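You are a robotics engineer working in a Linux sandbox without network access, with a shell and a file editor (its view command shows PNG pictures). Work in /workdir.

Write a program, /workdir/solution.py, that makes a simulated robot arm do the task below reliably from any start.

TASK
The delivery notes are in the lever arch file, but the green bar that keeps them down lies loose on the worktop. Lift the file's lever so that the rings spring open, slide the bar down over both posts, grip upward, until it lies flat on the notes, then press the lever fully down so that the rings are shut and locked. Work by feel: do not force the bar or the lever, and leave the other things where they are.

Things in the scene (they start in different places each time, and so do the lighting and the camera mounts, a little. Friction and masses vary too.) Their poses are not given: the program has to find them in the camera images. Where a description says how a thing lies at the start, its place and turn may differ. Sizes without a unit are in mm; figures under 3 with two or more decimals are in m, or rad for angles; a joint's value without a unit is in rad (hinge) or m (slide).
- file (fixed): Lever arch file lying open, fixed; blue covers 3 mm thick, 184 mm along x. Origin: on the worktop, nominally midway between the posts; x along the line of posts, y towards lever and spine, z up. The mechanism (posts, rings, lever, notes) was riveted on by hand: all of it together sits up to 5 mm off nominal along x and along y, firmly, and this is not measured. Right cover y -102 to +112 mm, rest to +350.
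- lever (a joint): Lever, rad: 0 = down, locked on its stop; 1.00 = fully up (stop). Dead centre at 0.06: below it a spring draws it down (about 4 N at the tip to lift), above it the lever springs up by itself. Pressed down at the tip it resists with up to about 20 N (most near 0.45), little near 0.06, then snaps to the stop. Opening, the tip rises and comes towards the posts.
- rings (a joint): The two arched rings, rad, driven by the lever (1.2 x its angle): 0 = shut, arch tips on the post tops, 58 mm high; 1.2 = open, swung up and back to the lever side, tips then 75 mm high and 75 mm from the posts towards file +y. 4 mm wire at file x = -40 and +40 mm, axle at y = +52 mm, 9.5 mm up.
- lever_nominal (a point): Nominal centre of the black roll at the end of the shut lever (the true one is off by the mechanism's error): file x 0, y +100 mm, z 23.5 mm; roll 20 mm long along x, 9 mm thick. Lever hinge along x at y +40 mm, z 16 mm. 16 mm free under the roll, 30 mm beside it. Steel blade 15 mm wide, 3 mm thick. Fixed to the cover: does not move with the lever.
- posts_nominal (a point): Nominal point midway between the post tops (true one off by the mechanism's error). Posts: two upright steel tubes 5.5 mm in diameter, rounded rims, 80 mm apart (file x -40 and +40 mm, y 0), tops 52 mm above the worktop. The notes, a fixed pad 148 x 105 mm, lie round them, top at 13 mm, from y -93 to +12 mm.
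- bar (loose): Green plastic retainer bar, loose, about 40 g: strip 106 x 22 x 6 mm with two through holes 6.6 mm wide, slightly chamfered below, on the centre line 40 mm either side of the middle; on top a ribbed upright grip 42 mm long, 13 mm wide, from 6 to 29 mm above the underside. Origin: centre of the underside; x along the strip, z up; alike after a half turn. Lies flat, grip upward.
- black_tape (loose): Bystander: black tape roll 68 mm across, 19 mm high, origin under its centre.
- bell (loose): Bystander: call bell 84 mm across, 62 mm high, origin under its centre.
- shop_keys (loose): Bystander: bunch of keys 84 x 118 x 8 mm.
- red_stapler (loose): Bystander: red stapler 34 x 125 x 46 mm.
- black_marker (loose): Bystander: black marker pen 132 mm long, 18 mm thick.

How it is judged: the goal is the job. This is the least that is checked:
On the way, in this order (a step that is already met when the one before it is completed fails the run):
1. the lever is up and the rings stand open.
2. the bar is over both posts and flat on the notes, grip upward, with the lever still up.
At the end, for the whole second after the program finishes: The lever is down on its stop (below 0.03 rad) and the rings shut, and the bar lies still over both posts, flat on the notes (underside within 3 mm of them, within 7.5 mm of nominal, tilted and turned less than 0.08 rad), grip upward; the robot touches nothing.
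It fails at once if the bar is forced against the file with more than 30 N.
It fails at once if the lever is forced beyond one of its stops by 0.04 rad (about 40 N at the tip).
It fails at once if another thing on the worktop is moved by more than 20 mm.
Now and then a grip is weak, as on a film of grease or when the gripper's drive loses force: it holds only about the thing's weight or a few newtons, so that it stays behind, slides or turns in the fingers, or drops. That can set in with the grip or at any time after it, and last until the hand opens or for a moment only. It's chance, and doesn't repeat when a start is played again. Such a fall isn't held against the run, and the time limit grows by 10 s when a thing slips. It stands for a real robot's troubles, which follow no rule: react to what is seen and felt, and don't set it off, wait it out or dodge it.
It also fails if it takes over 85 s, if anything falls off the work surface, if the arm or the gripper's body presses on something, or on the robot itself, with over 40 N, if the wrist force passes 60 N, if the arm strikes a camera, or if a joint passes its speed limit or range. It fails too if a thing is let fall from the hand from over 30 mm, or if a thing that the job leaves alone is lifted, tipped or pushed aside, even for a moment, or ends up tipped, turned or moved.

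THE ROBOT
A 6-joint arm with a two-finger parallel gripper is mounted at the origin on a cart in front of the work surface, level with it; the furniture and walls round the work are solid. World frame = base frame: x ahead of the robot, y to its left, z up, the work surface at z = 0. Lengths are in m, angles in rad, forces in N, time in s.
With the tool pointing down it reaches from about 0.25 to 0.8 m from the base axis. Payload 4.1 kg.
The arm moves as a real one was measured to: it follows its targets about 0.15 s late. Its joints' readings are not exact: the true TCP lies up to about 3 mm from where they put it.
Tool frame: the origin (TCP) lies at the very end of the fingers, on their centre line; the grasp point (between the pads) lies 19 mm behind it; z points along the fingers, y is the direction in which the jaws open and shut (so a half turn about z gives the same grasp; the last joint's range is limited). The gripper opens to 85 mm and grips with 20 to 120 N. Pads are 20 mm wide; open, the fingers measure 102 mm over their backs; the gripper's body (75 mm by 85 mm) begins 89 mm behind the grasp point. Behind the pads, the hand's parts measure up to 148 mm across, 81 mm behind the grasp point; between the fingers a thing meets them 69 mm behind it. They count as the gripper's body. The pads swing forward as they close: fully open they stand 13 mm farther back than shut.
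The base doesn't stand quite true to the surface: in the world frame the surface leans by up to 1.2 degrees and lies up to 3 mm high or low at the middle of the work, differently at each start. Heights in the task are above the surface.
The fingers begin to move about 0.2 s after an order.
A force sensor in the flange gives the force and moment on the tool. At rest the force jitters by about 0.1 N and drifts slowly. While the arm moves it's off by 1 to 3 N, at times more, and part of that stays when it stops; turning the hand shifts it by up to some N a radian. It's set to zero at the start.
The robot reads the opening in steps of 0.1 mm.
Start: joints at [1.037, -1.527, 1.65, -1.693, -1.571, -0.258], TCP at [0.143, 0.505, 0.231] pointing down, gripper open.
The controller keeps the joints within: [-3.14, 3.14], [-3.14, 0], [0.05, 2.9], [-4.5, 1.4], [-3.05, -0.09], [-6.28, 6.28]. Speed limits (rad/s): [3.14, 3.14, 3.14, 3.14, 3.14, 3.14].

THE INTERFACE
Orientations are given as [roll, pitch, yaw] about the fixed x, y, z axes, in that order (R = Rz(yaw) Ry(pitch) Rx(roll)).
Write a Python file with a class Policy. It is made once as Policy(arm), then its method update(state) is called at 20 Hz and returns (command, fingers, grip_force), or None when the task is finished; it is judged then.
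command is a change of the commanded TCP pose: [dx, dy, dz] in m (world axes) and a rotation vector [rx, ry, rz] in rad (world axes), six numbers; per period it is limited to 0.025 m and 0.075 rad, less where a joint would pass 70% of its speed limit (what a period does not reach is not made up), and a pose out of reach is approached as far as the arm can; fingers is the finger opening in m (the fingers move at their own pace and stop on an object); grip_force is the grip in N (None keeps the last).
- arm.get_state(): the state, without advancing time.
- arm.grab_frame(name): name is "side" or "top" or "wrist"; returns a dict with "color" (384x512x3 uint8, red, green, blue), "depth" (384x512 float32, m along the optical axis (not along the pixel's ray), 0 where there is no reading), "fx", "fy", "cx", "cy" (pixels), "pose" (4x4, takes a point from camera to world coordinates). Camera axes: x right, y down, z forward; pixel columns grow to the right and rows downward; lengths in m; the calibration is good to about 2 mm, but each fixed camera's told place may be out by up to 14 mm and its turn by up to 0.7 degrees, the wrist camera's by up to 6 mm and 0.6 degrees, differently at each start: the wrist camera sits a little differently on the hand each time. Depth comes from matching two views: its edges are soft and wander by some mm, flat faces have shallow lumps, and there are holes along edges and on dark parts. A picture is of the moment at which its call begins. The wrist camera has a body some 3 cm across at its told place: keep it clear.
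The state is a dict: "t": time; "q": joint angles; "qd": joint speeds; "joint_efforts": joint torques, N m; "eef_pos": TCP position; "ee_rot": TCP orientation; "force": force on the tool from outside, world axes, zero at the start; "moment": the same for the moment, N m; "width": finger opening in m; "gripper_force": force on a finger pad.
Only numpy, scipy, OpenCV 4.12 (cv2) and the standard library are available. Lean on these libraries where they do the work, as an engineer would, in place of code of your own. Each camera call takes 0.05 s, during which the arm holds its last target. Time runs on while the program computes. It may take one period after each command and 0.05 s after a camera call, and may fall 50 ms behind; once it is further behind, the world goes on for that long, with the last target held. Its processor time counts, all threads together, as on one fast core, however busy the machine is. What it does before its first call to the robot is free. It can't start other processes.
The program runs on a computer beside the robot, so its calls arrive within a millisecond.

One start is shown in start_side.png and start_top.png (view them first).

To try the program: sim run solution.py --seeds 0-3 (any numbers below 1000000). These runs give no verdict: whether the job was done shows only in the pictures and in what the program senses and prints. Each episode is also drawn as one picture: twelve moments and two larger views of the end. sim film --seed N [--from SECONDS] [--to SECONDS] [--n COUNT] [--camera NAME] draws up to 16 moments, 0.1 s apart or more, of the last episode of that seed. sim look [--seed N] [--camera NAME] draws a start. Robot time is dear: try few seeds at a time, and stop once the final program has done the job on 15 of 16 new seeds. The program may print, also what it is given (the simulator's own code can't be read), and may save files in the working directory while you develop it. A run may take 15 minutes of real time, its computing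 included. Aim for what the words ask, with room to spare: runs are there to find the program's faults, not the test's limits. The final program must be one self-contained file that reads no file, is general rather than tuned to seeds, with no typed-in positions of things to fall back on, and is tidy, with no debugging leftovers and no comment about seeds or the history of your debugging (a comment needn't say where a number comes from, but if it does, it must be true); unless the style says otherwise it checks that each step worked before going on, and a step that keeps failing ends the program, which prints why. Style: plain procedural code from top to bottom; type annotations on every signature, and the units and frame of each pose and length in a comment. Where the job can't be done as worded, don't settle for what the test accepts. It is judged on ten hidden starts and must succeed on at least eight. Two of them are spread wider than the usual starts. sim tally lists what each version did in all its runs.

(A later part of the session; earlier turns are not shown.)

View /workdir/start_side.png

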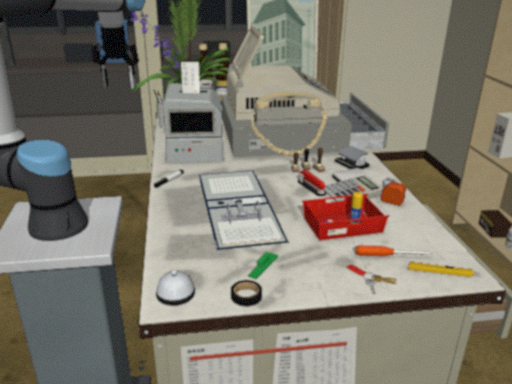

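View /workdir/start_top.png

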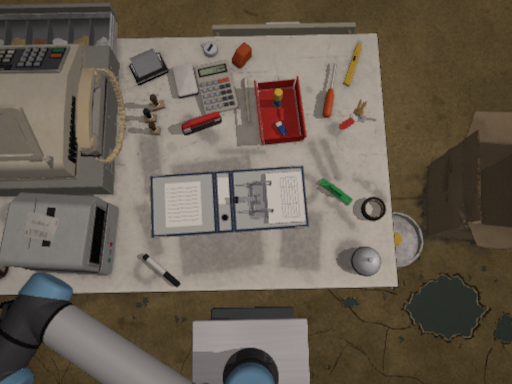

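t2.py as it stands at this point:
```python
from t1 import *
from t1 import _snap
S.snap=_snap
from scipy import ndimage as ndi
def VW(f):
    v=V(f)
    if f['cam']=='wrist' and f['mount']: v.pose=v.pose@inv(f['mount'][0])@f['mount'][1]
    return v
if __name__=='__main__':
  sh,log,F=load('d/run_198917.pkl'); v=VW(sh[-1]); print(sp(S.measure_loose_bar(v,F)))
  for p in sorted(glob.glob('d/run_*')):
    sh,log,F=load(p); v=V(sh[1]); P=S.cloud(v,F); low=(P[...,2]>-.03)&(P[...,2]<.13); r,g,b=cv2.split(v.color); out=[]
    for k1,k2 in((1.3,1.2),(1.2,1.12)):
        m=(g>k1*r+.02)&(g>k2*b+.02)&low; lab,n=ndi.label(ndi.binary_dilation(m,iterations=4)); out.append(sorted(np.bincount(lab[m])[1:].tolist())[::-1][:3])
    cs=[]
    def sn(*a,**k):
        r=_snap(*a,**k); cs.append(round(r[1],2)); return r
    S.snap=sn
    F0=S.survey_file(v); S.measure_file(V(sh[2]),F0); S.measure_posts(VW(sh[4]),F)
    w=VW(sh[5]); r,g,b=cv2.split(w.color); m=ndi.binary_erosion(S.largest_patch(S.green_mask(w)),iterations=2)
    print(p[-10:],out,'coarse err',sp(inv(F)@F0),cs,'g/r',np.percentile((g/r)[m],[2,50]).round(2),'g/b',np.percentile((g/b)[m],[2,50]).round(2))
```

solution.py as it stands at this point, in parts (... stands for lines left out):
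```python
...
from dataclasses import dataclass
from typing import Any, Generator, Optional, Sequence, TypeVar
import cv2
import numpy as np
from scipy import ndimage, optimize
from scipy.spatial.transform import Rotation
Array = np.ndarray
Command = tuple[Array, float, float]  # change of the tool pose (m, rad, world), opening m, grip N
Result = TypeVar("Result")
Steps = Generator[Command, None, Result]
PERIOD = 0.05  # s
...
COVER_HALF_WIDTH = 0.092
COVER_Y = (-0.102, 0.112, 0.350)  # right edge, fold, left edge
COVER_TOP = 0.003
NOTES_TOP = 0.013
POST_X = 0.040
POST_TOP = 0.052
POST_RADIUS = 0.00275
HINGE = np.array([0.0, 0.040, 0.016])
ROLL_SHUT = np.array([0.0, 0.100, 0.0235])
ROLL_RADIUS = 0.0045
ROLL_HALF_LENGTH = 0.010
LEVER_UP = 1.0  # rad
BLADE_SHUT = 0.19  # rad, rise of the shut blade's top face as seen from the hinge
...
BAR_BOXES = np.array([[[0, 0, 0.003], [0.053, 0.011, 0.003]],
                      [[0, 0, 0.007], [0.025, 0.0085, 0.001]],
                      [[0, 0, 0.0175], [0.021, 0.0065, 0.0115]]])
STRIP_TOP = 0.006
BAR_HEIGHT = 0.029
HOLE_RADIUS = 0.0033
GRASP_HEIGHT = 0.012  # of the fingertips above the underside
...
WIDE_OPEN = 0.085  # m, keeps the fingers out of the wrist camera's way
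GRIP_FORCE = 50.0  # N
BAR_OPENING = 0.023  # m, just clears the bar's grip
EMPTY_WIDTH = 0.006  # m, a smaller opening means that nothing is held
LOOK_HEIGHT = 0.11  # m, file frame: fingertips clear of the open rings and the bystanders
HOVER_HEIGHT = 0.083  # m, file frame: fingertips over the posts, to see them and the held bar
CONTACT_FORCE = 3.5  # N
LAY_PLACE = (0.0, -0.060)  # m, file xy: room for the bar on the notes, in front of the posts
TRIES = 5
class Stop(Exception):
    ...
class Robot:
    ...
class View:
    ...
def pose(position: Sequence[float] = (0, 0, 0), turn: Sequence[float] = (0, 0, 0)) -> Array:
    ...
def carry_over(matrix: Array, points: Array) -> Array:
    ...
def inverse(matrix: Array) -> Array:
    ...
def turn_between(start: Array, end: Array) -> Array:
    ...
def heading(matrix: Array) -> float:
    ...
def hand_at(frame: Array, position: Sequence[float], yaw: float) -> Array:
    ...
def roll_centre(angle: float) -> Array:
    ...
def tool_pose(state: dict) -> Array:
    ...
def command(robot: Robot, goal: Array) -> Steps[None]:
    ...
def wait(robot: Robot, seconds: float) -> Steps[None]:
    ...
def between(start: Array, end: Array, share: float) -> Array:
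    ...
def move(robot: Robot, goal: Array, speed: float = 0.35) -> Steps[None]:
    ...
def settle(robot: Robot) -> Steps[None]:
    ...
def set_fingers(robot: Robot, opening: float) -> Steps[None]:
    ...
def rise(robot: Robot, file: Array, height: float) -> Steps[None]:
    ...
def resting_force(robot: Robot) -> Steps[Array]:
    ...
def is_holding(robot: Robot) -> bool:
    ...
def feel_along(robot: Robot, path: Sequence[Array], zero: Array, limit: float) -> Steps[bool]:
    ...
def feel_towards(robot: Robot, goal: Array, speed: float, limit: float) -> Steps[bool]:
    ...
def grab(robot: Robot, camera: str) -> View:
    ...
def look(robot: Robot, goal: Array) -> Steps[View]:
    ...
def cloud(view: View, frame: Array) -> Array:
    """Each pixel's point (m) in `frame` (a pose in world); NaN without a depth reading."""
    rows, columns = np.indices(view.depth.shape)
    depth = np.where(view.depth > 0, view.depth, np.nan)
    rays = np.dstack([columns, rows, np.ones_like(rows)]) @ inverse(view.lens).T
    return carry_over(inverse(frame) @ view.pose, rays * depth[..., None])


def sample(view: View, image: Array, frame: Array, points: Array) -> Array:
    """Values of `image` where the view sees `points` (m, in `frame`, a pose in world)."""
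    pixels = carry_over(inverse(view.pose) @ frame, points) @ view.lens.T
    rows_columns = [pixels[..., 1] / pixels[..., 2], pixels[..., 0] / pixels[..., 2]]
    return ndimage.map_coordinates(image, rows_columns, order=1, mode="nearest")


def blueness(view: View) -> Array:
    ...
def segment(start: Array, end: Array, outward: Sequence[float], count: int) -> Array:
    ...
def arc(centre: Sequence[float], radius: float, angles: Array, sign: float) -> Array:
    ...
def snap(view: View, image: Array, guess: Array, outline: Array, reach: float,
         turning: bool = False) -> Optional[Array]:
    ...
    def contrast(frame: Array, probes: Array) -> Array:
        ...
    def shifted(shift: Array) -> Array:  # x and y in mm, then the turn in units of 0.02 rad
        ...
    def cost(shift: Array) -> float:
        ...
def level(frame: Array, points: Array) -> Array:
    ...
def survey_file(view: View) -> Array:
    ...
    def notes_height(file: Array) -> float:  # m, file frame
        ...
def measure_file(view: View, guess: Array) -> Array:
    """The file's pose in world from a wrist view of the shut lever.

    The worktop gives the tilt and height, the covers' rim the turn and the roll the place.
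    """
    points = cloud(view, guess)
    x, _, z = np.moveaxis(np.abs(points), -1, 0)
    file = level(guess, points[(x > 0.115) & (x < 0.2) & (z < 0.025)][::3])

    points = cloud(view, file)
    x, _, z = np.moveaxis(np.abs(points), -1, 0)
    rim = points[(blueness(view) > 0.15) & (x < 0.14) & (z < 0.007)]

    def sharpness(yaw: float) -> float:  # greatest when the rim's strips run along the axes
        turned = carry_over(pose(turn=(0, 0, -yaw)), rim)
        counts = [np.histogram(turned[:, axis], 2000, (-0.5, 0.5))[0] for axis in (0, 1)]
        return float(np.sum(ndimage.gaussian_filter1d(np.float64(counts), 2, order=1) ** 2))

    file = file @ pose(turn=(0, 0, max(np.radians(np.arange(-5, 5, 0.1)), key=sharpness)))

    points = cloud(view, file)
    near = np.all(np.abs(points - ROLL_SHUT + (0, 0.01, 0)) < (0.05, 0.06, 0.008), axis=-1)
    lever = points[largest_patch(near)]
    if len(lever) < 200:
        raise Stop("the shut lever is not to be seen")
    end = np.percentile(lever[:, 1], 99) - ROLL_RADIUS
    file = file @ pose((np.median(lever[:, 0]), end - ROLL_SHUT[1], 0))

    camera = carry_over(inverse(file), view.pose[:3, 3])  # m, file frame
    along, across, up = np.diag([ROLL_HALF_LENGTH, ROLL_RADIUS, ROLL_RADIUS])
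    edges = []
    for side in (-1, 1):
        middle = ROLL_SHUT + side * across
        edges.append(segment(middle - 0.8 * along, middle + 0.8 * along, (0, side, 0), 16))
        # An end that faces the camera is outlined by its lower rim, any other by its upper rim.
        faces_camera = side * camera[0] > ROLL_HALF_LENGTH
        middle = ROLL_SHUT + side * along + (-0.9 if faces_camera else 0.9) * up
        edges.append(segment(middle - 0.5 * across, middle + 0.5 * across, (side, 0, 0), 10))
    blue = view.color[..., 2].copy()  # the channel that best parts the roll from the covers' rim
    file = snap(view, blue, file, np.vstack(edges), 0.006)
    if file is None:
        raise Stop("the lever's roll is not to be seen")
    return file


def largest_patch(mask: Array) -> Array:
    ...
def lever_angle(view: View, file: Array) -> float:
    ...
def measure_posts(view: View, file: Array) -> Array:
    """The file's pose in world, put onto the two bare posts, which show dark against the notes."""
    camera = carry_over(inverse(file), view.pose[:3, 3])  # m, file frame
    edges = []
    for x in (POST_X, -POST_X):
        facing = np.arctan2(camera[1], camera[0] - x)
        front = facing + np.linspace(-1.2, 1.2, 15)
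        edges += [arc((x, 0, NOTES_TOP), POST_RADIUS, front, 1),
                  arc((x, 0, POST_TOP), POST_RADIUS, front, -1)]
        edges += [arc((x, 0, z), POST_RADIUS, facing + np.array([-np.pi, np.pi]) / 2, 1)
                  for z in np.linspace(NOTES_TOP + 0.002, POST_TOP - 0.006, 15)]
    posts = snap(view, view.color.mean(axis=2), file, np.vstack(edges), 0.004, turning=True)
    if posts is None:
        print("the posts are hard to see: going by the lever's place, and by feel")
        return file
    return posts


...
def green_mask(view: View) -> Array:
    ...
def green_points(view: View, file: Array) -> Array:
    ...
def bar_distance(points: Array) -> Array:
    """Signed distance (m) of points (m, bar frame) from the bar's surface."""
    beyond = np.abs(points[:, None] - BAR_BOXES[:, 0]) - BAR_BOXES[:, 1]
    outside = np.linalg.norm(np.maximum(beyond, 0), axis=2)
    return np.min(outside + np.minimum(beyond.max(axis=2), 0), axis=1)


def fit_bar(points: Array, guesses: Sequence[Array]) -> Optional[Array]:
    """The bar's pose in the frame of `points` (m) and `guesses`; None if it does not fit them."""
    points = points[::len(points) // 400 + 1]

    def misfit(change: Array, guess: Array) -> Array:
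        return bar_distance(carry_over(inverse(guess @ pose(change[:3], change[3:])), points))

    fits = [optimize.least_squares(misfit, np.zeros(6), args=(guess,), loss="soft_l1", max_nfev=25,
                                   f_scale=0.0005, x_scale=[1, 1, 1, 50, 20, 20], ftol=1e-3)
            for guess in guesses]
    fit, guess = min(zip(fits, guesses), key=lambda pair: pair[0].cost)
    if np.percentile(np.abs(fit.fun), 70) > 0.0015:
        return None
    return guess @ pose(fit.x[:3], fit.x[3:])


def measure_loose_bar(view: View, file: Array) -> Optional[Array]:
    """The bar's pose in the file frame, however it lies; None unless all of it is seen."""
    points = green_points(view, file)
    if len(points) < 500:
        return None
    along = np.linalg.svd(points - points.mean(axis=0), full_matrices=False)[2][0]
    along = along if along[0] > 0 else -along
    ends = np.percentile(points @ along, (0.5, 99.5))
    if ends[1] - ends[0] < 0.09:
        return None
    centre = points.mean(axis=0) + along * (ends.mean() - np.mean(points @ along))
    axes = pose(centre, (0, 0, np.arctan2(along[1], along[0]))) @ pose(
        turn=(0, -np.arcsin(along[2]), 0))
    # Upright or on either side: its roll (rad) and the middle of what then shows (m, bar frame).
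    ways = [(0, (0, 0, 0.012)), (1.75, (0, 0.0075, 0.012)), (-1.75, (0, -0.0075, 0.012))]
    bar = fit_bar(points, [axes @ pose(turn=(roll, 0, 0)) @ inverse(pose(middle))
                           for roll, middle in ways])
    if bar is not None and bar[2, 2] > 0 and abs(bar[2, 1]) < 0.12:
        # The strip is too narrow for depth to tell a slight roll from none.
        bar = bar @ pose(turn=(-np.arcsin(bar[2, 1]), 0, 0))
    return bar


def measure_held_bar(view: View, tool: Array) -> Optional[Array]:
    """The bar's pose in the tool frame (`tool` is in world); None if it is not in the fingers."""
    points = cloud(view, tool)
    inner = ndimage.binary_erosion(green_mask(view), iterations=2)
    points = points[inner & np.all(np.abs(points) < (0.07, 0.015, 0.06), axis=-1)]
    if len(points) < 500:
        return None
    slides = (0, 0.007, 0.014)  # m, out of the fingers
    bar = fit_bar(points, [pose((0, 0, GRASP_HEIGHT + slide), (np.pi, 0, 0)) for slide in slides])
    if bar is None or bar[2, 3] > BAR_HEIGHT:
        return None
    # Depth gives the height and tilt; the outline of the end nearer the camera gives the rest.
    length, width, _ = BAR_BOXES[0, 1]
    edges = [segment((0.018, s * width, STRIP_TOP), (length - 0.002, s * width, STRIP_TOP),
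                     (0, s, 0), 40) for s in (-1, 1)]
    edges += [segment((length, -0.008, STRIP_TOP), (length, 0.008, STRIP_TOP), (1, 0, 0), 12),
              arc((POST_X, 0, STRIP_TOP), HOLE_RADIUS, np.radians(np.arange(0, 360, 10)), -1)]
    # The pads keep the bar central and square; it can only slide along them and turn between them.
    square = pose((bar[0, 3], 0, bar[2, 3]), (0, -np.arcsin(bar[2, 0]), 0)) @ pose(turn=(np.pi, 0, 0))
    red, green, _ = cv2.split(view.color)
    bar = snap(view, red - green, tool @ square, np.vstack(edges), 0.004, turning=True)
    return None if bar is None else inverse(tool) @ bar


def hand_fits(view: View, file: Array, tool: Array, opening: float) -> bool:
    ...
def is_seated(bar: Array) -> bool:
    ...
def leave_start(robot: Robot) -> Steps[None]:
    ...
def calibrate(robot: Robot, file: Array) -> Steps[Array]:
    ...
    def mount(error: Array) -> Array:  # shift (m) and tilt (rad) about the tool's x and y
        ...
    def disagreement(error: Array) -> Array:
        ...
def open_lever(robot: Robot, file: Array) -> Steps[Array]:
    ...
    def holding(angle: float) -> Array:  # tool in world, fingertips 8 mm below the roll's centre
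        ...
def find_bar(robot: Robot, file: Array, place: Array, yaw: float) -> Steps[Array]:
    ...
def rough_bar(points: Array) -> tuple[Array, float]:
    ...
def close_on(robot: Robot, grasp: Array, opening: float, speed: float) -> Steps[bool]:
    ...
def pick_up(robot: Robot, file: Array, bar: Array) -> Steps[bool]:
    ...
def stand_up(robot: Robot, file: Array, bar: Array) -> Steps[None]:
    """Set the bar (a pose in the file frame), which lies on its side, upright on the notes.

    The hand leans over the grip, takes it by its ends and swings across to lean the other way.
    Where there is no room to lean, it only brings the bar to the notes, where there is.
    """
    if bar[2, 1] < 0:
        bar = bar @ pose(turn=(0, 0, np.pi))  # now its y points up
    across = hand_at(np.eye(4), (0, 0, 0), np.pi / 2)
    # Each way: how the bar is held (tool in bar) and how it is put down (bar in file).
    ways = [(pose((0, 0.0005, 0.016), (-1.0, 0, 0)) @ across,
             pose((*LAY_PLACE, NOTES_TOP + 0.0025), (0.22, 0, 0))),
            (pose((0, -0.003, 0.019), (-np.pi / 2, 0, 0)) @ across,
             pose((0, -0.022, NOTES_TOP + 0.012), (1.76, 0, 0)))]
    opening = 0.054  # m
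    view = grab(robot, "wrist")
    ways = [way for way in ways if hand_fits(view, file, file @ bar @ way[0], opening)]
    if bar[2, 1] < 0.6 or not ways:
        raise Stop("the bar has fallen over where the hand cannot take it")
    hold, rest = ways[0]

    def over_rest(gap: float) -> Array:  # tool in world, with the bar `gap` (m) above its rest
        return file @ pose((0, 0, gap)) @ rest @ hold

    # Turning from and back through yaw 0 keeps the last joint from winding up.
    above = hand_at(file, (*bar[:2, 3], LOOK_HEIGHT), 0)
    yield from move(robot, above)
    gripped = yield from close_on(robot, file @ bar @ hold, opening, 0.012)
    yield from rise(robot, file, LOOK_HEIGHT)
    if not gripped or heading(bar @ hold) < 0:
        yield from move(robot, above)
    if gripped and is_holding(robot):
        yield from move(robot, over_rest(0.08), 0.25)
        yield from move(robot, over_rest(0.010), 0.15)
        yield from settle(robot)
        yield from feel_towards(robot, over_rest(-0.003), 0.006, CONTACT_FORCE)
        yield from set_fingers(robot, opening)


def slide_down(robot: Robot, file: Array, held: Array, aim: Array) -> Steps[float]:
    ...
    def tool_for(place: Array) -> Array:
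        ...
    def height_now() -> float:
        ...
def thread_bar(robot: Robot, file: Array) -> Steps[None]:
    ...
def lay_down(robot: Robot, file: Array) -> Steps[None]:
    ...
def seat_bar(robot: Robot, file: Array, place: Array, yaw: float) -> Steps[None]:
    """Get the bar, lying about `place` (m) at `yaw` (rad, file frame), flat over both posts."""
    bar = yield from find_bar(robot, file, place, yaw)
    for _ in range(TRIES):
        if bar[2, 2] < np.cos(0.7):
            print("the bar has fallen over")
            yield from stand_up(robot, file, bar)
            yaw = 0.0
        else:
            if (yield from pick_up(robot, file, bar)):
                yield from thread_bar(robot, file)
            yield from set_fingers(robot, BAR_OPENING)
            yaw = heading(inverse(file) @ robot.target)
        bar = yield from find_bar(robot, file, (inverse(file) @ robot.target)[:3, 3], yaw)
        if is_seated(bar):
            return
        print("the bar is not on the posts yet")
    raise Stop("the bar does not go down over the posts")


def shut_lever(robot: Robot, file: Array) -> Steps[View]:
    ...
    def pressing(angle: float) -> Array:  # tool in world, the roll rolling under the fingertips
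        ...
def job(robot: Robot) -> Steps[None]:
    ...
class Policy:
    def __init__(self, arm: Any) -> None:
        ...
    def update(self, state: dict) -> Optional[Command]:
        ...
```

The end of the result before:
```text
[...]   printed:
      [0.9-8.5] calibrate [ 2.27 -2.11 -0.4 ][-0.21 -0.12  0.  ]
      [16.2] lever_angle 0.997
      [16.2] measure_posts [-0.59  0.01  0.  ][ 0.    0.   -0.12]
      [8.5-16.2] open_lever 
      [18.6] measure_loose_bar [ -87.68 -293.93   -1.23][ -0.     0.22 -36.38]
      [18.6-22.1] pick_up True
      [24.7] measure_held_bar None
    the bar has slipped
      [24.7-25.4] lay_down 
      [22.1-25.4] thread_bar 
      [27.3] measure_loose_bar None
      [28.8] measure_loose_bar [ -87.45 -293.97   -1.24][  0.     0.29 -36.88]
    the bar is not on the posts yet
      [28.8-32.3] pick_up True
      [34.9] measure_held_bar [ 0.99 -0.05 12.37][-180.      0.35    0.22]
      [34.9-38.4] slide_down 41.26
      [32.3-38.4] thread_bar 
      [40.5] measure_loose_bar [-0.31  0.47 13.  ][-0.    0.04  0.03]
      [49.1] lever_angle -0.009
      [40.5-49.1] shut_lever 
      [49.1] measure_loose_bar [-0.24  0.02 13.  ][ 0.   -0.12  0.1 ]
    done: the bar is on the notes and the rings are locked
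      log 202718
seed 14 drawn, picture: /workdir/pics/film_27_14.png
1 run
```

```bash
cd /workdir; cat > t6.py <<'E'
from t2 import *
_f=S.fit_bar
rng=np.random.default_rng(0)
for tag in('246359','198917'):
  sh,log,F=load(f'd/run_{tag}.pkl')
  for f in sh[5:]:
    if f['cam']!='wrist': continue
    v=VW(f); S.fit_bar=_f; b=S.measure_loose_bar(v,F)
    if b is None or b[2,2]>.5: continue
    print(tag,f['label'],sp(b))
    for k in range(10):
        def fb(p,gs):
            d=S.pose(rng.normal(0,.002,3),rng.normal(0,.05,3)); p=p[rng.integers(7):]
            r=_f(p,[g@d for g in gs]); e=S.bar_distance(S.carry_over(inv(r),p)); print('   ',sp(r),np.abs(e).mean().round(5)); return r
        S.fit_bar=fb; S.measure_loose_bar(v,F)
E
python3 t6.py; sim film --seed 0 --from 36 --to 48 --n 12 --camera wrist
```

```text
246359 wrist 38.9 [ 222.37 -170.65   11.29][-102.93    0.05  -21.78]
    [ 222.12 -170.47   11.42][-103.32   -0.15  -21.91] 0.00054
picture: /workdir/pics/part_2_0.png
Traceback (most recent call last):
ValueError: not enough values to unpack (expected 2, got 0)

During handling of the above exception, another exception occurred:

Traceback (most recent call last):
  File "/workdir/t6.py", line 15, in <module>
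    S.fit_bar=fb; S.measure_loose_bar(v,F)
                  ~~~~~~~~~~~~~~~~~~~^^^^^
  File "/workdir/solution.py", line 486, in measure_loose_bar
    bar = fit_bar(points, [axes @ pose(turn=(roll, 0, 0)) @ inverse(pose(middle))
  File "/workdir/t6.py", line 14, in fb
    r=_f(p,[g@d for g in gs]); e=S.bar_distance(S.carry_over(inv(r),p)); print('   ',sp(r),np.abs(e).mean().round(5)); return r
                                                             ~~~^^^
numpy.linalg.LinAlgError: 0-dimensional array given. Array must be at least two-dimensional
```

```bash
cd /workdir; python3 - <<'E'
s=open('solution.py').read()
def rep(a,b):
    global s
    assert s.count(a)==1,a
    s=s.replace(a,b)
def cut(a,b,new):
    global s
    i=s.index(a); j=s.index(b,i); s=s[:i]+new+s[j:]
cut("def fit_bar","def measure_loose_bar",'''def fit_bar(points: Array, camera: Array, guesses: Sequence[Array]) -> Optional[Array]:
    """The bar's pose from `points` seen from `camera`; None if it does not fit them.

    The points and the camera's place (m), the guessed poses and the result are in one frame.
    """
    points = points[::len(points) // 300 + 1]
    sight = (camera - points) / np.linalg.norm(camera - points, axis=1, keepdims=True)
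    # What was seen lies on the surface, and the way from it to the camera lies outside the bar.
    probes = np.vstack([points + distance * sight for distance in (0, 0.003, 0.007)])

    def misfit(change: Array, guess: Array) -> Array:
        distances = bar_distance(carry_over(inverse(guess @ pose(change[:3], change[3:])), probes))
        return np.r_[distances[:len(points)], np.minimum(distances[len(points):], 0)]

    fits = [optimize.least_squares(misfit, np.zeros(6), args=(guess,), loss="soft_l1", max_nfev=30,
                                   f_scale=0.001, x_scale=[1, 1, 1, 50, 20, 20], ftol=1e-3)
            for guess in guesses]
    fit, guess = min(zip(fits, guesses), key=lambda pair: pair[0].cost)
    if np.percentile(np.abs(fit.fun[:len(points)]), 70) > 0.0015:
        return None
    return guess @ pose(fit.x[:3], fit.x[3:])


''')
rep('''    bar = fit_bar(points, [axes @ pose(turn=(roll, 0, 0)) @ inverse(pose(middle))
                           for roll, middle in ways])
''','''    guesses = [axes @ pose(turn=(roll, 0, 0)) @ inverse(pose(middle)) for roll, middle in ways]
    bar = fit_bar(points, camera_place(view, file), guesses)
''')
rep('''    bar = fit_bar(points, [pose((0, 0, GRASP_HEIGHT + slide), (np.pi, 0, 0)) for slide in slides])
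''','''    guesses = [pose((0, 0, GRASP_HEIGHT + slide), (np.pi, 0, 0)) for slide in slides]
    bar = fit_bar(points, camera_place(view, tool), guesses)
''')
s=s.replace("carry_over(inverse(file), view.pose[:3, 3])","camera_place(view, file)")
rep("def sample(",'''def camera_place(view: View, frame: Array) -> Array:
    """Where the camera was (m) in `frame` (a pose in world)."""
    return carry_over(inverse(frame), view.pose[:3, 3])


def sample(''')
rep('''    # Turning from and back through yaw 0 keeps the last joint from winding up.
    above = hand_at(file, (*bar[:2, 3], LOOK_HEIGHT), 0)
    yield from move(robot, above)
    gripped = yield from close_on(robot, file @ bar @ hold, opening, 0.012)
    yield from rise(robot, file, LOOK_HEIGHT)
    if not gripped or heading(bar @ hold) < 0:
        yield from move(robot, above)
''','''    # Big turns go by way of yaw 0, which keeps the last joint from winding up.
    above = hand_at(file, (*bar[:2, 3], LOOK_HEIGHT), 0)
    if abs(heading(bar @ hold) - heading(inverse(file) @ robot.target)) > 2.5:
        yield from move(robot, above)
    gripped = yield from close_on(robot, file @ bar @ hold, opening, 0.015)
    yield from rise(robot, file, LOOK_HEIGHT)
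    if not (gripped and is_holding(robot)) or heading(bar @ hold) < -1.0:
        yield from move(robot, above)
''')
rep('''            yaw = 0.0
''','')
rep('''            yaw = heading(inverse(file) @ robot.target)
        bar = yield from find_bar(robot, file, (inverse(file) @ robot.target)[:3, 3], yaw)
''','''        hand = inverse(file) @ robot.target  # tool in file
        bar = yield from find_bar(robot, file, hand[:3, 3], heading(hand))
''')
open('solution.py','w').write(s)
E
cat > t6.py <<'E'
from t2 import *
_f=S.fit_bar
rng=np.random.default_rng(0)
for tag in('246359','198917','202718','255922'):
  sh,log,F=load(f'd/run_{tag}.pkl')
  for f in sh[5:]:
    if f['cam']!='wrist': continue
    v=VW(f); S.fit_bar=_f; t=time.time(); h=S.measure_held_bar(v,v.pose@inv(f['mount'][1]))
    if h is not None: print(tag,f['label'],'held',sp(h),round(time.time()-t,2)); continue
    t=time.time(); b=S.measure_loose_bar(v,F)
    if b is None: continue
    t=time.time()-t; E=[]
    for k in range(12):
        def fb(p,c,gs):
            d=S.pose(rng.normal(0,.002,3),rng.normal(0,.05,3)); return _f(p[rng.integers(7):],c,[g@d for g in gs])
        S.fit_bar=fb; r=S.measure_loose_bar(v,F); E.append(99 if r is None else np.linalg.norm((r-b)[:3]@[0,0,.018,1])*1e3)
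    print(tag,f['label'],sp(b),round(t,2),np.round(E,1))
E
OMP_NUM_THREADS=1 python3 t6.py
```

View /workdir/pics/part_2_0.png

```text
246359 wrist 28.2 [ 226.85 -199.81   -0.56][  0.    -0.01 -19.55] 0.1 [0.1 0.1 0.1 0.3 0.1 0.1 0.3 0.1 0.1 0.2 0.3 0.1]
246359 wrist 38.9 [ 222.17 -170.51   11.33][-103.      0.    -21.81] 0.07 [0.1 0.2 1.9 0.1 0.1 0.2 0.1 6.2 0.1 0.1 0.  6.2]
246359 wrist 38.9 [ 221.68 -170.14   11.53][-103.62   -0.13  -21.77] 0.07 [6.2 0.5 0.5 6.3 6.3 6.2 0.4 0.4 0.  0.4 0.4 0.5]
198917 wrist 18.0 [  80.57 -220.06   -0.91][ 0.    0.02 46.39] 0.09 [0.6 0.2 0.3 0.2 0.3 0.3 0.3 0.5 0.3 0.3 0.3 0.3]
198917 wrist 23.1 [ -2.69 -16.66  24.62][103.41  -0.19   6.77] 0.1 [0.1 0.3 0.2 0.1 0.  0.1 5.9 6.2 0.2 0.2 0.2 6. ]
198917 wrist 25.7 [ -3.09 -17.05  24.62][104.07  -0.     6.93] 0.07 [0.4 0.1 0.  0.4 0.4 0.4 0.1 0.4 0.5 0.1 0.1 0.1]
198917 wrist 25.7 [ -2.92 -16.75  24.69][104.49   0.07   6.71] 0.07 [0.2 0.2 0.1 0.4 0.3 0.3 0.1 0.3 0.  0.3 0.3 0.1]
198917 wrist 41.1 [ -1.26 -61.05  12.4 ][ 0.    0.02 -0.32] 0.1 [0.3 0.2 0.1 0.5 0.3 0.2 0.3 0.3 0.5 0.5 0.  0.2]
198917 wrist 45.1 held [ 0.81  0.13 12.34][-180.      0.02    0.2 ] 0.07
198917 wrist 56.3 [-1.05 -0.09 12.8 ][0.   0.04 0.17] 0.11 [0.1 0.2 0.2 0.  0.1 0.  0.2 0.1 0.1 0.2 0.4 0.1]
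198917 wrist 65.0 [-0.68 -0.03 12.8 ][ 0.    0.22 -0.31] 0.11 [0.3 0.  0.3 0.2 0.3 0.2 0.  0.  0.2 0.2 0.  0. ]
202718 wrist 18.6 [ -88.91 -293.56   -1.21][ -0.     0.12 -35.92] 0.1 [0.2 0.  0.2 0.2 0.2 0.1 0.3 0.1 0.1 0.2 0.2 0. ]
202718 wrist 28.8 [ -88.74 -293.81   -1.26][  0.     0.15 -36.75] 0.08 [0.4 0.3 0.2 0.4 0.4 0.4 0.4 0.1 0.4 0.2 0.4 0.2]
202718 wrist 34.9 held [ 0.94 -0.04 12.44][-180.      0.21    0.18] 0.08
202718 wrist 40.5 [-0.95  0.27 12.96][-0.   -0.13  0.14] 0.1 [0.1 0.4 0.  0.3 0.1 0.2 0.5 0.4 0.2 0.  0.  0.5]
202718 wrist 49.1 [-0.3  -0.01 13.17][0.   0.11 0.17] 0.09 [0.6 0.4 0.7 0.5 0.2 0.4 0.3 0.4 0.2 0.3 0.2 0.5]
255922 wrist 18.7 [  40.7  -201.42   -0.9 ][-0.    0.07 56.36] 0.08 [0.2 0.2 0.2 0.2 0.4 0.2 0.2 0.2 0.2 0.2 0.2 0.2]
255922 wrist 23.6 held [ 1.37 -0.3  12.04][180.    -0.29   0.13] 0.07
255922 wrist 26.4 held [ 1.39 -0.32 12.08][180.    -0.18   0.18] 0.12
255922 wrist 29.0 held [ 1.37 -0.36 12.08][180.    -0.22   0.26] 0.09
255922 wrist 31.5 held [ 1.4  -0.36 12.13][180.    -0.11   0.24] 0.06
255922 wrist 34.1 held [ 1.41 -0.29 12.12][180.    -0.14   0.06] 0.08
255922 wrist 36.6 held [ 1.4  -0.26 12.1 ][180.    -0.18   0.01] 0.12
255922 wrist 46.7 [ 0.05  0.09 12.87][ 0.    0.04 -0.59] 0.1 [0.4 0.  0.3 0.  0.3 0.2 0.4 0.3 0.  0.  0.3 0.4]
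255922 wrist 55.4 [ 0.13 -0.21 13.02][ 0.   -0.15 -0.42] 0.11 [0.1 0.1 0.6 0.  0.1 0.2 0.5 0.  0.  0.2 0.  0.2]
```

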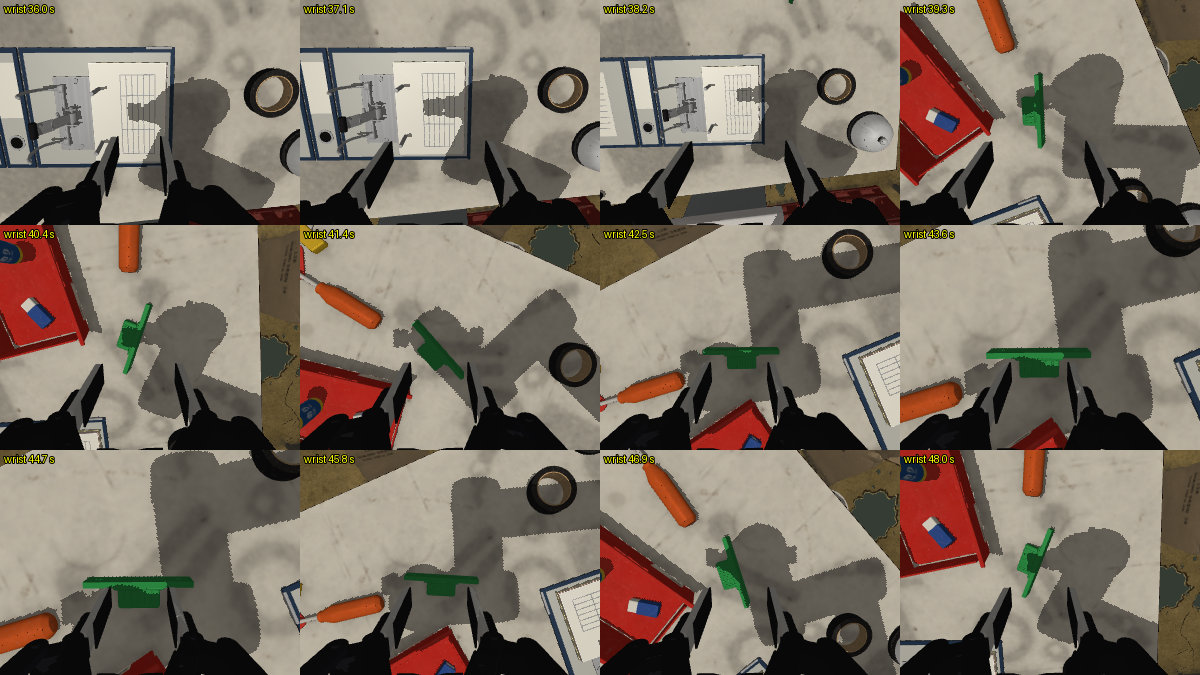

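```bash
cd /workdir; python3 - <<'E'
s=open('solution.py').read()
a="    ways = [(0, (0, 0, 0.012)), (1.75, (0, 0.0075, 0.012)), (-1.75, (0, -0.0075, 0.012))]\n"
assert a in s
s=s.replace(a,"""    ways = [(0.0, (0, 0, 0.012))]
    ways += [(1.8 * side, (0, 0.0075 * side, z)) for side in (-1, 1) for z in (0.007, 0.011, 0.015)]
""")
open('solution.py','w').write(s)
E
OMP_NUM_THREADS=1 python3 t6.py | grep -v held | head -9; awk 'length>100{print FILENAME": "FNR": "length}' solution.py; sed -n '/finding the bar/,$p' solution.py
```

```text
246359 wrist 28.2 [ 226.85 -199.81   -0.56][  0.    -0.01 -19.55] 0.17 [0.1 0.1 0.1 0.3 0.1 0.1 0.3 0.1 0.1 0.2 0.3 0.1]
246359 wrist 38.9 [ 222.17 -170.52   11.33][-102.96    0.01  -21.8 ] 0.16 [0.1 0.2 0.1 0.2 0.3 0.2 0.1 0.1 0.1 0.1 0.  0. ]
246359 wrist 38.9 [ 221.69 -170.14   11.52][-103.63   -0.08  -21.75] 0.16 [0.  0.6 0.5 0.3 0.4 0.5 0.4 0.3 0.  0.4 0.4 0.5]
198917 wrist 18.0 [  80.57 -220.06   -0.91][ 0.    0.02 46.39] 0.18 [0.6 0.2 0.3 0.2 0.3 0.3 0.3 0.5 0.3 0.3 0.3 0.3]
198917 wrist 23.1 [ -2.69 -16.66  24.62][103.41  -0.19   6.77] 0.17 [0.1 0.3 0.2 0.1 0.  0.1 0.2 0.  0.2 0.2 0.2 0.3]
198917 wrist 25.7 [ -3.2  -17.11  24.58][103.99  -0.01   6.9 ] 0.15 [0.5 0.2 0.  0.5 0.5 0.6 0.  0.5 0.6 0.1 0.2 0. ]
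198917 wrist 25.7 [ -2.92 -16.77  24.69][104.52   0.08   6.7 ] 0.18 [0.2 0.2 0.1 0.4 0.3 0.4 0.1 0.4 0.  0.3 0.4 0.1]
198917 wrist 41.1 [ -1.26 -61.05  12.4 ][ 0.    0.02 -0.32] 0.19 [0.3 0.2 0.1 0.5 0.3 0.2 0.3 0.3 0.5 0.5 0.  0.2]
198917 wrist 56.3 [-1.05 -0.09 12.8 ][0.   0.04 0.17] 0.19 [0.1 0.2 0.2 0.  0.1 0.  0.2 0.1 0.1 0.2 0.4 0.1]
solution.py: 526: 102
solution.py: 597: 102
solution.py: 629: 102
solution.py: 647: 101
# ---------------------------------------------------------------- finding the bar

def green_mask(view: View) -> Array:
    red, green, blue = cv2.split(view.color)
    return (green > 1.25 * red + 0.02) & (green > 1.15 * blue + 0.02)


def green_points(view: View, file: Array) -> Array:
    """Points (m, file frame) of the largest green thing near the worktop."""
    points = cloud(view, file)
    green = green_mask(view) & (points[..., 2] > -0.02) & (points[..., 2] < 0.13)
    return points[green & largest_patch(ndimage.binary_dilation(green, iterations=4))]


def bar_distance(points: Array) -> Array:
    """Signed distance (m) of points (m, bar frame) from the bar's surface."""
    beyond = np.abs(points[:, None] - BAR_BOXES[:, 0]) - BAR_BOXES[:, 1]
    outside = np.linalg.norm(np.maximum(beyond, 0), axis=2)
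    return np.min(outside + np.minimum(beyond.max(axis=2), 0), axis=1)


def fit_bar(points: Array, camera: Array, guesses: Sequence[Array]) -> Optional[Array]:
    """The bar's pose from `points` seen from `camera`; None if it does not fit them.

    The points and the camera's place (m), the guessed poses and the result are in one frame.
    """
    points = points[::len(points) // 300 + 1]
    sight = (camera - points) / np.linalg.norm(camera - points, axis=1, keepdims=True)
    # What was seen lies on the surface, and the way from it to the camera lies outside the bar.
    probes = np.vstack([points + distance * sight for distance in (0, 0.003, 0.007)])

    def misfit(change: Array, guess: Array) -> Array:
        distances = bar_distance(carry_over(inverse(guess @ pose(change[:3], change[3:])), probes))
        return np.r_[distances[:len(points)], np.minimum(distances[len(points):], 0)]

    fits = [optimize.least_squares(misfit, np.zeros(6), args=(guess,), loss="soft_l1", max_nfev=30,
                                   f_scale=0.001, x_scale=[1, 1, 1, 50, 20, 20], ftol=1e-3)
            for guess in guesses]
    fit, guess = min(zip(fits, guesses), key=lambda pair: pair[0].cost)
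    if np.percentile(np.abs(fit.fun[:len(points)]), 70) > 0.0015:
        return None
    return guess @ pose(fit.x[:3], fit.x[3:])


def measure_loose_bar(view: View, file: Array) -> Optional[Array]:
    """The bar's pose in the file frame, however it lies; None unless all of it is seen."""
    points = green_points(view, file)
    if len(points) < 500:
        return None
    along = np.linalg.svd(points - points.mean(axis=0), full_matrices=False)[2][0]
    along = along if along[0] > 0 else -along
    ends = np.percentile(points @ along, (0.5, 99.5))
    if ends[1] - ends[0] < 0.09:
        return None
    centre = points.mean(axis=0) + along * (ends.mean() - np.mean(points @ along))
    axes = pose(centre, (0, 0, np.arctan2(along[1], along[0]))) @ pose(
        turn=(0, -np.arcsin(along[2]), 0))
    # Upright or on either side: its roll (rad) and the middle of what then shows (m, bar frame).
    ways = [(0.0, (0, 0, 0.012))]
    ways += [(1.8 * side, (0, 0.0075 * side, z)) for side in (-1, 1) for z in (0.007, 0.011, 0.015)]
    guesses = [axes @ pose(turn=(roll, 0, 0)) @ inverse(pose(middle)) for roll, middle in ways]
    bar = fit_bar(points, camera_place(view, file), guesses)
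    if bar is not None and bar[2, 2] > 0 and abs(bar[2, 1]) < 0.12:
        # The strip is too narrow for depth to tell a slight roll from none.
        bar = bar @ pose(turn=(-np.arcsin(bar[2, 1]), 0, 0))
    return bar


def measure_held_bar(view: View, tool: Array) -> Optional[Array]:
    """The bar's pose in the tool frame (`tool` is in world); None if it is not in the fingers."""
    points = cloud(view, tool)
    inner = ndimage.binary_erosion(green_mask(view), iterations=2)
    points = points[inner & np.all(np.abs(points) < (0.07, 0.015, 0.06), axis=-1)]
    if len(points) < 500:
        return None
    slides = (0, 0.007, 0.014)  # m, out of the fingers
    guesses = [pose((0, 0, GRASP_HEIGHT + slide), (np.pi, 0, 0)) for slide in slides]
    bar = fit_bar(points, camera_place(view, tool), guesses)
    if bar is None or bar[2, 3] > BAR_HEIGHT:
        return None
    # Depth gives the height and tilt; the outline of the end nearer the camera gives the rest.
    length, width, _ = BAR_BOXES[0, 1]
    edges = [segment((0.018, s * width, STRIP_TOP), (length - 0.002, s * width, STRIP_TOP),
                     (0, s, 0), 40) for s in (-1, 1)]
    edges += [segment((length, -0.008, STRIP_TOP), (length, 0.008, STRIP_TOP), (1, 0, 0), 12),
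              arc((POST_X, 0, STRIP_TOP), HOLE_RADIUS, np.radians(np.arange(0, 360, 10)), -1)]
    # The pads keep the bar central and square; it can only slide along them and turn between them.
    square = pose((bar[0, 3], 0, bar[2, 3]), (0, -np.arcsin(bar[2, 0]), 0)) @ pose(turn=(np.pi, 0, 0))
    red, green, _ = cv2.split(view.color)
    bar = snap(view, red - green, tool @ square, np.vstack(edges), 0.004, turning=True)
    return None if bar is None else inverse(tool) @ bar


def hand_fits(view: View, file: Array, tool: Array, opening: float) -> bool:
    """Whether the hand, at `tool` (in world) and `opening` (m), is clear of all but the bar."""
    points = cloud(view, file)
    fingers = points[..., 2] > LOOK_HEIGHT - 0.005
    others = ~ndimage.binary_dilation(fingers | green_mask(view), iterations=4)
    x, y, z = carry_over(inverse(tool) @ file, points[others]).T
    behind = [0.004, 0.04, 0.10, 0.11]  # m behind the fingertips: pads, links, knuckles, body
    half_x = np.interp(-z, behind, [0.010, 0.014, 0.025, 0.045], left=0)
    half_y = np.interp(-z, behind, [opening / 2 + 0.009, opening / 2 + 0.02, 0.076, 0.05])
    return np.count_nonzero((np.abs(x) < half_x) & (np.abs(y) < half_y)) < 20


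def is_seated(bar: Array) -> bool:
    """Whether the bar (a pose in the file frame) lies over both posts, flat on the notes."""
    holes = carry_over(bar, [(POST_X, 0, 0), (-POST_X, 0, 0)])
    errors = np.abs(np.abs(holes) - (POST_X, 0, NOTES_TOP))
    return bool(np.all(errors < (0.004, 0.004, 0.002)) and bar[2, 2] > np.cos(0.08))


# ---------------------------------------------------------------- the steps

def leave_start(robot: Robot) -> Steps[None]:
    """Come along the front of the desk, since the start is beside its tall machines."""
    start = robot.target[:3, 3]  # m, world
    yield from move(robot, pose((0.04, -0.4 * start[1], 0.04)) @ robot.target, 0.45)


def calibrate(robot: Robot, file: Array) -> Steps[Array]:
    """Correct the camera mount and return the file's pose in world, given a rough one.

    The file is measured with the hand at two turns; the mount's tilt and sideways shift are those
    that make both measurements agree. Touching the shut lever then gives its height.
    """
    sightings = []  # (tool in world, file in camera)
    for yaw in (0, np.pi / 2):
        view = yield from look(robot, hand_at(file, (0, ROLL_SHUT[1] + 0.01, LOOK_HEIGHT), yaw))
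        file = measure_file(view, file)
        sightings.append((view.pose @ inverse(robot.mount), inverse(view.pose) @ file))

    def mount(error: Array) -> Array:  # shift (m) and tilt (rad) about the tool's x and y
        return pose((*error[:2], 0), (*error[2:], 0)) @ robot.told_mount

    def disagreement(error: Array) -> Array:
        first, second = (tool @ mount(error) @ seen for tool, seen in sightings)
        return carry_over(first - second, [ROLL_SHUT, ROLL_SHUT + (0, 0, 0.1)]).ravel()

    robot.mount = mount(optimize.least_squares(disagreement, np.zeros(4)).x)
    file = sightings[1][0] @ robot.mount @ sightings[1][1]

    top = ROLL_SHUT + (0, 0, ROLL_RADIUS)  # m, file frame
    doubt = np.array([0, 0, 0.012])  # m, file frame
    robot.opening = 0.0
    yield from move(robot, hand_at(file, top + doubt, np.pi / 2), 0.15)
    yield from settle(robot)
    if (yield from feel_towards(robot, hand_at(file, top - doubt, np.pi / 2), 0.007, 3.0)):
        raise Stop("the lever was not felt where it was seen")
    squeeze = 0.0004  # m, give of the fingers and the lever's stop when the touch is felt
    error = carry_over(inverse(file), robot.state["eef_pos"])[2] + squeeze - top[2]
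    robot.mount = pose((0, 0, -error)) @ robot.mount
    file = file @ pose((0, 0, error))
    yield from rise(robot, file, top[2] + 0.006)
    return file


def open_lever(robot: Robot, file: Array) -> Steps[Array]:
    """Take the roll by its ends and lead it up its arc. Returns the file's pose, put on the posts."""
    def holding(angle: float) -> Array:  # tool in world, fingertips 8 mm below the roll's centre
        return hand_at(file, roll_centre(angle) - (0, 0, 0.008), np.pi / 2)

    clear = 2 * ROLL_HALF_LENGTH + 0.014  # m, opening
    for _ in range(TRIES):
        robot.opening = clear
        yield from move(robot, hand_at(file, ROLL_SHUT + (0, 0, 0.012), np.pi / 2), 0.2)
        yield from set_fingers(robot, clear)
        yield from move(robot, holding(0), 0.07)
        yield from settle(robot)
        zero = yield from resting_force(robot)
        yield from set_fingers(robot, 0.0)
        if is_holding(robot):
            # Slowly over the dead centre; the spring does the last bit, onto the upper stop.
            angles = np.r_[np.linspace(0, 0.1, 10), np.linspace(0.12, 0.92 * LEVER_UP, 36)]
            yield from feel_along(robot, [holding(angle) for angle in angles], zero, 17.0)
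        yield from set_fingers(robot, clear)
        yield from rise(robot, file, LOOK_HEIGHT)
        robot.opening = WIDE_OPEN
        yield from move(robot, hand_at(file, (0, 0, LOOK_HEIGHT), 0))
        view = yield from look(robot, hand_at(file, (0, 0, HOVER_HEIGHT), 0))
        angle = lever_angle(view, file)
        if angle > 0.85 * LEVER_UP:
            return measure_posts(view, file)
        print(f"the lever is not up (seen at {angle:.2f} rad)")
        yield from rise(robot, file, LOOK_HEIGHT)
        yield from move(robot, hand_at(file, (0, ROLL_SHUT[1], LOOK_HEIGHT), np.pi / 2))
    raise Stop("the lever does not come up")


def find_bar(robot: Robot, file: Array, place: Array, yaw: float) -> Steps[Array]:
    """The bar's pose in the file frame, looking first over `place` (m) at `yaw` (rad, file frame)."""
    yield from rise(robot, file, LOOK_HEIGHT)
    yield from set_fingers(robot, WIDE_OPEN)
    for _ in range(TRIES):
        view = yield from look(robot, hand_at(file, (*place[:2], LOOK_HEIGHT), yaw))
        bar = measure_loose_bar(view, file)
        if bar is not None:
            return bar
        points = green_points(view, file)
        if len(points) < 100:
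            yield from look(robot, hand_at(file, (*place[:2], 2 * LOOK_HEIGHT), yaw))
            views = [grab(robot, camera) for camera in ("wrist", "top", "side")]
            points = max((green_points(view, file) for view in views), key=len)
        place, yaw = rough_bar(points)
    raise Stop("the bar's pose cannot be made out")


def rough_bar(points: Array) -> tuple[Array, float]:
    """Middle (m) and direction (rad, within a quarter turn of x) of green points, in their frame."""
    if len(points) < 30:
        raise Stop("the bar is not to be seen")
    along = np.linalg.svd(points[:, :2] - points[:, :2].mean(axis=0), full_matrices=False)[2][0]
    yaw = (np.arctan2(along[1], along[0]) + np.pi / 2) % np.pi - np.pi / 2
    return points.mean(axis=0), float(yaw)


def close_on(robot: Robot, grasp: Array, opening: float, speed: float) -> Steps[bool]:
    """From above, feel down to `grasp` (tool in world) at `opening` (m) and `speed` (m/s); grip."""
    robot.opening = opening
    near = grasp @ pose((0, 0, -0.022))
    yield from move(robot, pose((0, 0, robot.target[2, 3] - near[2, 3])) @ near)
    yield from move(robot, near, 0.2)
    yield from settle(robot)
    if not (yield from feel_towards(robot, grasp, speed, 6.0)):
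        print("the fingers met something beside the bar")
        return False
    yield from set_fingers(robot, 0.0)
    return is_holding(robot)


def pick_up(robot: Robot, file: Array, bar: Array) -> Steps[bool]:
    """Take the upright bar (a pose in the file frame) by its grip and lift it; False on failure."""
    grasp = hand_at(file @ bar, (0, 0, GRASP_HEIGHT), 0)
    by_posts = abs(bar[0, 3]) < 0.1 and abs(bar[1, 3]) < 0.05  # it may be caught on one
    if not (yield from close_on(robot, grasp, BAR_OPENING, 0.01 if by_posts else 0.025)):
        return False
    if by_posts:
        off_posts = pose(file[:3, 2] * max(POST_TOP + 0.004 - bar[2, 3], 0.004)) @ grasp
        if not (yield from feel_towards(robot, off_posts, 0.015, 10.0)):
            print("the bar does not come away from the posts")
            return False
    # From in front of the posts there is no need to clear the open rings.
    yield from rise(robot, file, HOVER_HEIGHT if bar[1, 3] < 0 else LOOK_HEIGHT)
    return is_holding(robot)


def stand_up(robot: Robot, file: Array, bar: Array) -> Steps[None]:
    """Set the bar (a pose in the file frame), which lies on its side, upright on the notes.

    The hand leans over the grip, takes it by its ends and swings across to lean the other way.
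    Where there is no room to lean, it only brings the bar to the notes, where there is.
    """
    if bar[2, 1] < 0:
        bar = bar @ pose(turn=(0, 0, np.pi))  # now its y points up
    across = hand_at(np.eye(4), (0, 0, 0), np.pi / 2)
    # Each way: how the bar is held (tool in bar) and how it is put down (bar in file).
    ways = [(pose((0, 0.0005, 0.016), (-1.0, 0, 0)) @ across,
             pose((*LAY_PLACE, NOTES_TOP + 0.0025), (0.22, 0, 0))),
            (pose((0, -0.003, 0.019), (-np.pi / 2, 0, 0)) @ across,
             pose((0, -0.022, NOTES_TOP + 0.012), (1.76, 0, 0)))]
    opening = 0.054  # m
    view = grab(robot, "wrist")
    ways = [way for way in ways if hand_fits(view, file, file @ bar @ way[0], opening)]
    if bar[2, 1] < 0.6 or not ways:
        raise Stop("the bar has fallen over where the hand cannot take it")
    hold, rest = ways[0]

    def over_rest(gap: float) -> Array:  # tool in world, with the bar `gap` (m) above its rest
        return file @ pose((0, 0, gap)) @ rest @ hold

    # Big turns go by way of yaw 0, which keeps the last joint from winding up.
    above = hand_at(file, (*bar[:2, 3], LOOK_HEIGHT), 0)
    if abs(heading(bar @ hold) - heading(inverse(file) @ robot.target)) > 2.5:
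        yield from move(robot, above)
    gripped = yield from close_on(robot, file @ bar @ hold, opening, 0.015)
    yield from rise(robot, file, LOOK_HEIGHT)
    if not (gripped and is_holding(robot)) or heading(bar @ hold) < -1.0:
        yield from move(robot, above)
    if gripped and is_holding(robot):
        yield from move(robot, over_rest(0.08), 0.25)
        yield from move(robot, over_rest(0.010), 0.15)
        yield from settle(robot)
        yield from feel_towards(robot, over_rest(-0.003), 0.006, CONTACT_FORCE)
        yield from set_fingers(robot, opening)


def slide_down(robot: Robot, file: Array, held: Array, aim: Array) -> Steps[float]:
    """Lower the bar (`held`, in the tool frame) at `aim` (m, file xy) until something is felt.

    Sideways pushes from the posts are yielded to. Returns the underside's height (m, file frame).
    """
    def tool_for(place: Array) -> Array:
        return file @ pose(place) @ inverse(held)

    def height_now() -> float:
        return float((inverse(file) @ tool_pose(robot.state) @ held)[2, 3])

    place = np.array([*aim, POST_TOP + 0.004])  # m, file frame
    yield from move(robot, tool_for(place), 0.04)
    yield from settle(robot)
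    zero = yield from resting_force(robot)
    while place[2] > NOTES_TOP - 0.003 and is_holding(robot):
        force = file[:3, :3].T @ (robot.state["force"] - zero)  # N, file frame
        if force[2] > CONTACT_FORCE or np.linalg.norm(force) > 3 * CONTACT_FORCE:
            height = height_now()
            yield from command(robot, tool_for((*place[:2], height + 0.0004)))
            yield from wait(robot, 0.2)
            return height
        push = force[:2] - np.clip(force[:2], -1.2, 1.2)  # N, less the sensor's wander
        place[:2] += 0.0005 * push * PERIOD  # 0.5 mm/s per N
        place[2] -= (0.003 if place[2] < NOTES_TOP + 0.002 else 0.006) * PERIOD
        yield from command(robot, tool_for(place))
    return height_now()


def thread_bar(robot: Robot, file: Array) -> Steps[None]:
    """Bring the held bar over the posts and slide it down, or else lay it down for a new grip."""
    carrying = carry_over(inverse(file), robot.target[:3, 3])[2]  # m, file frame
    yield from move(robot, hand_at(file, (0, 0, carrying), 0), 0.2)
    for aim in 0.001 * np.array([(0, 0), (0, 0), (1, 0), (-1, 0), (0, 1), (0, -1)]):  # m, file xy
        yield from settle(robot)
        view = grab(robot, "wrist")
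        held = measure_held_bar(view, view.pose @ inverse(robot.mount))
        if not is_holding(robot) or held is None or held[2, 2] > -np.cos(0.25):
            print("the bar has slipped")
            break
        height = yield from slide_down(robot, file, held, aim)
        if height < NOTES_TOP + 0.003 or not is_holding(robot):
            return
        print(f"the bar stopped {1000 * (height - NOTES_TOP):.0f} mm above the notes")
        if height < POST_TOP - 0.008:
            return
        yield from move(robot, pose((0, 0, 0.010)) @ robot.target, 0.04)
    yield from lay_down(robot, file)


def lay_down(robot: Robot, file: Array) -> Steps[None]:
    """Lower the bar, if it is still held, onto the notes in front of the posts."""
    yield from rise(robot, file, LOOK_HEIGHT)
    yield from move(robot, hand_at(file, (*LAY_PLACE, LOOK_HEIGHT), 0))
    if is_holding(robot):
        yield from rise(robot, file, NOTES_TOP + 0.06)  # clear even if the bar hangs end down
        yield from settle(robot)
    if is_holding(robot):
        low = hand_at(file, (*LAY_PLACE, NOTES_TOP + STRIP_TOP), 0)
        yield from feel_towards(robot, low, 0.007, CONTACT_FORCE)


def seat_bar(robot: Robot, file: Array, place: Array, yaw: float) -> Steps[None]:
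    """Get the bar, lying about `place` (m) at `yaw` (rad, file frame), flat over both posts."""
    bar = yield from find_bar(robot, file, place, yaw)
    for _ in range(TRIES):
        if bar[2, 2] < np.cos(0.7):
            print("the bar has fallen over")
            yield from stand_up(robot, file, bar)
        else:
            if (yield from pick_up(robot, file, bar)):
                yield from thread_bar(robot, file)
            yield from set_fingers(robot, BAR_OPENING)
        hand = inverse(file) @ robot.target  # tool in file
        bar = yield from find_bar(robot, file, hand[:3, 3], heading(hand))
        if is_seated(bar):
            return
        print("the bar is not on the posts yet")
    raise Stop("the bar does not go down over the posts")


def shut_lever(robot: Robot, file: Array) -> Steps[View]:
    """Press the roll down its arc with the shut fingertips. Returns a view of the result."""
    def pressing(angle: float) -> Array:  # tool in world, the roll rolling under the fingertips
        return hand_at(file, roll_centre(angle) + (0, -ROLL_RADIUS * angle, ROLL_RADIUS), np.pi / 2)

    for _ in range(TRIES):
        robot.opening = 0.0
        start = pressing(LEVER_UP + 0.1)
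        yield from move(robot, pose((0, 0, LOOK_HEIGHT - start[2, 3])) @ start)
        yield from move(robot, start, 0.1)
        yield from settle(robot)
        zero = yield from resting_force(robot)
        over_spring = [pressing(angle) for angle in np.linspace(LEVER_UP + 0.1, 0.12, 60)]
        if (yield from feel_along(robot, over_spring, zero, 32.0)):
            onto_stop = [pressing(angle) for angle in np.linspace(0.12, 0.0, 24)]
            yield from feel_along(robot, onto_stop, zero, 15.0)
        yield from rise(robot, file, LOOK_HEIGHT)
        robot.opening = WIDE_OPEN
        view = yield from look(robot, hand_at(file, (0, 0.02, LOOK_HEIGHT), np.pi / 2))
        angle = lever_angle(view, file)
        if abs(angle) < 0.03:
            return view
        print(f"the lever is not down (seen at {angle:.2f} rad)")
    raise Stop("the lever does not lock")


def job(robot: Robot) -> Steps[None]:
    overview = grab(robot, "top")
    file = survey_file(overview)  # pose in world
    place, yaw = rough_bar(green_points(overview, file))  # m, rad, file frame
    yield from leave_start(robot)
    file = yield from calibrate(robot, file)
    posts = yield from open_lever(robot, file)  # the file's pose in world, best at the posts
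    yield from seat_bar(robot, posts, place, yaw)
    view = yield from shut_lever(robot, file)
    bar = measure_loose_bar(view, posts)
    if bar is None or not is_seated(bar):
        raise Stop("the lever is locked, but the bar is not seen flat on the notes")
    print("done: the bar is on the notes and the rings are locked")


class Policy:
    def __init__(self, arm: Any) -> None:
        state = arm.get_state()
        tool = tool_pose(state)
        mount = inverse(tool) @ arm.grab_frame("wrist")["pose"]
        self.robot = Robot(arm, state, tool, mount, mount)
        self.steps = job(self.robot)

    def update(self, state: dict) -> Optional[Command]:
        self.robot.state = state
        try:
            return next(self.steps, None)
        except Stop as reason:
            print(f"stopped: {reason}")
            return None
```

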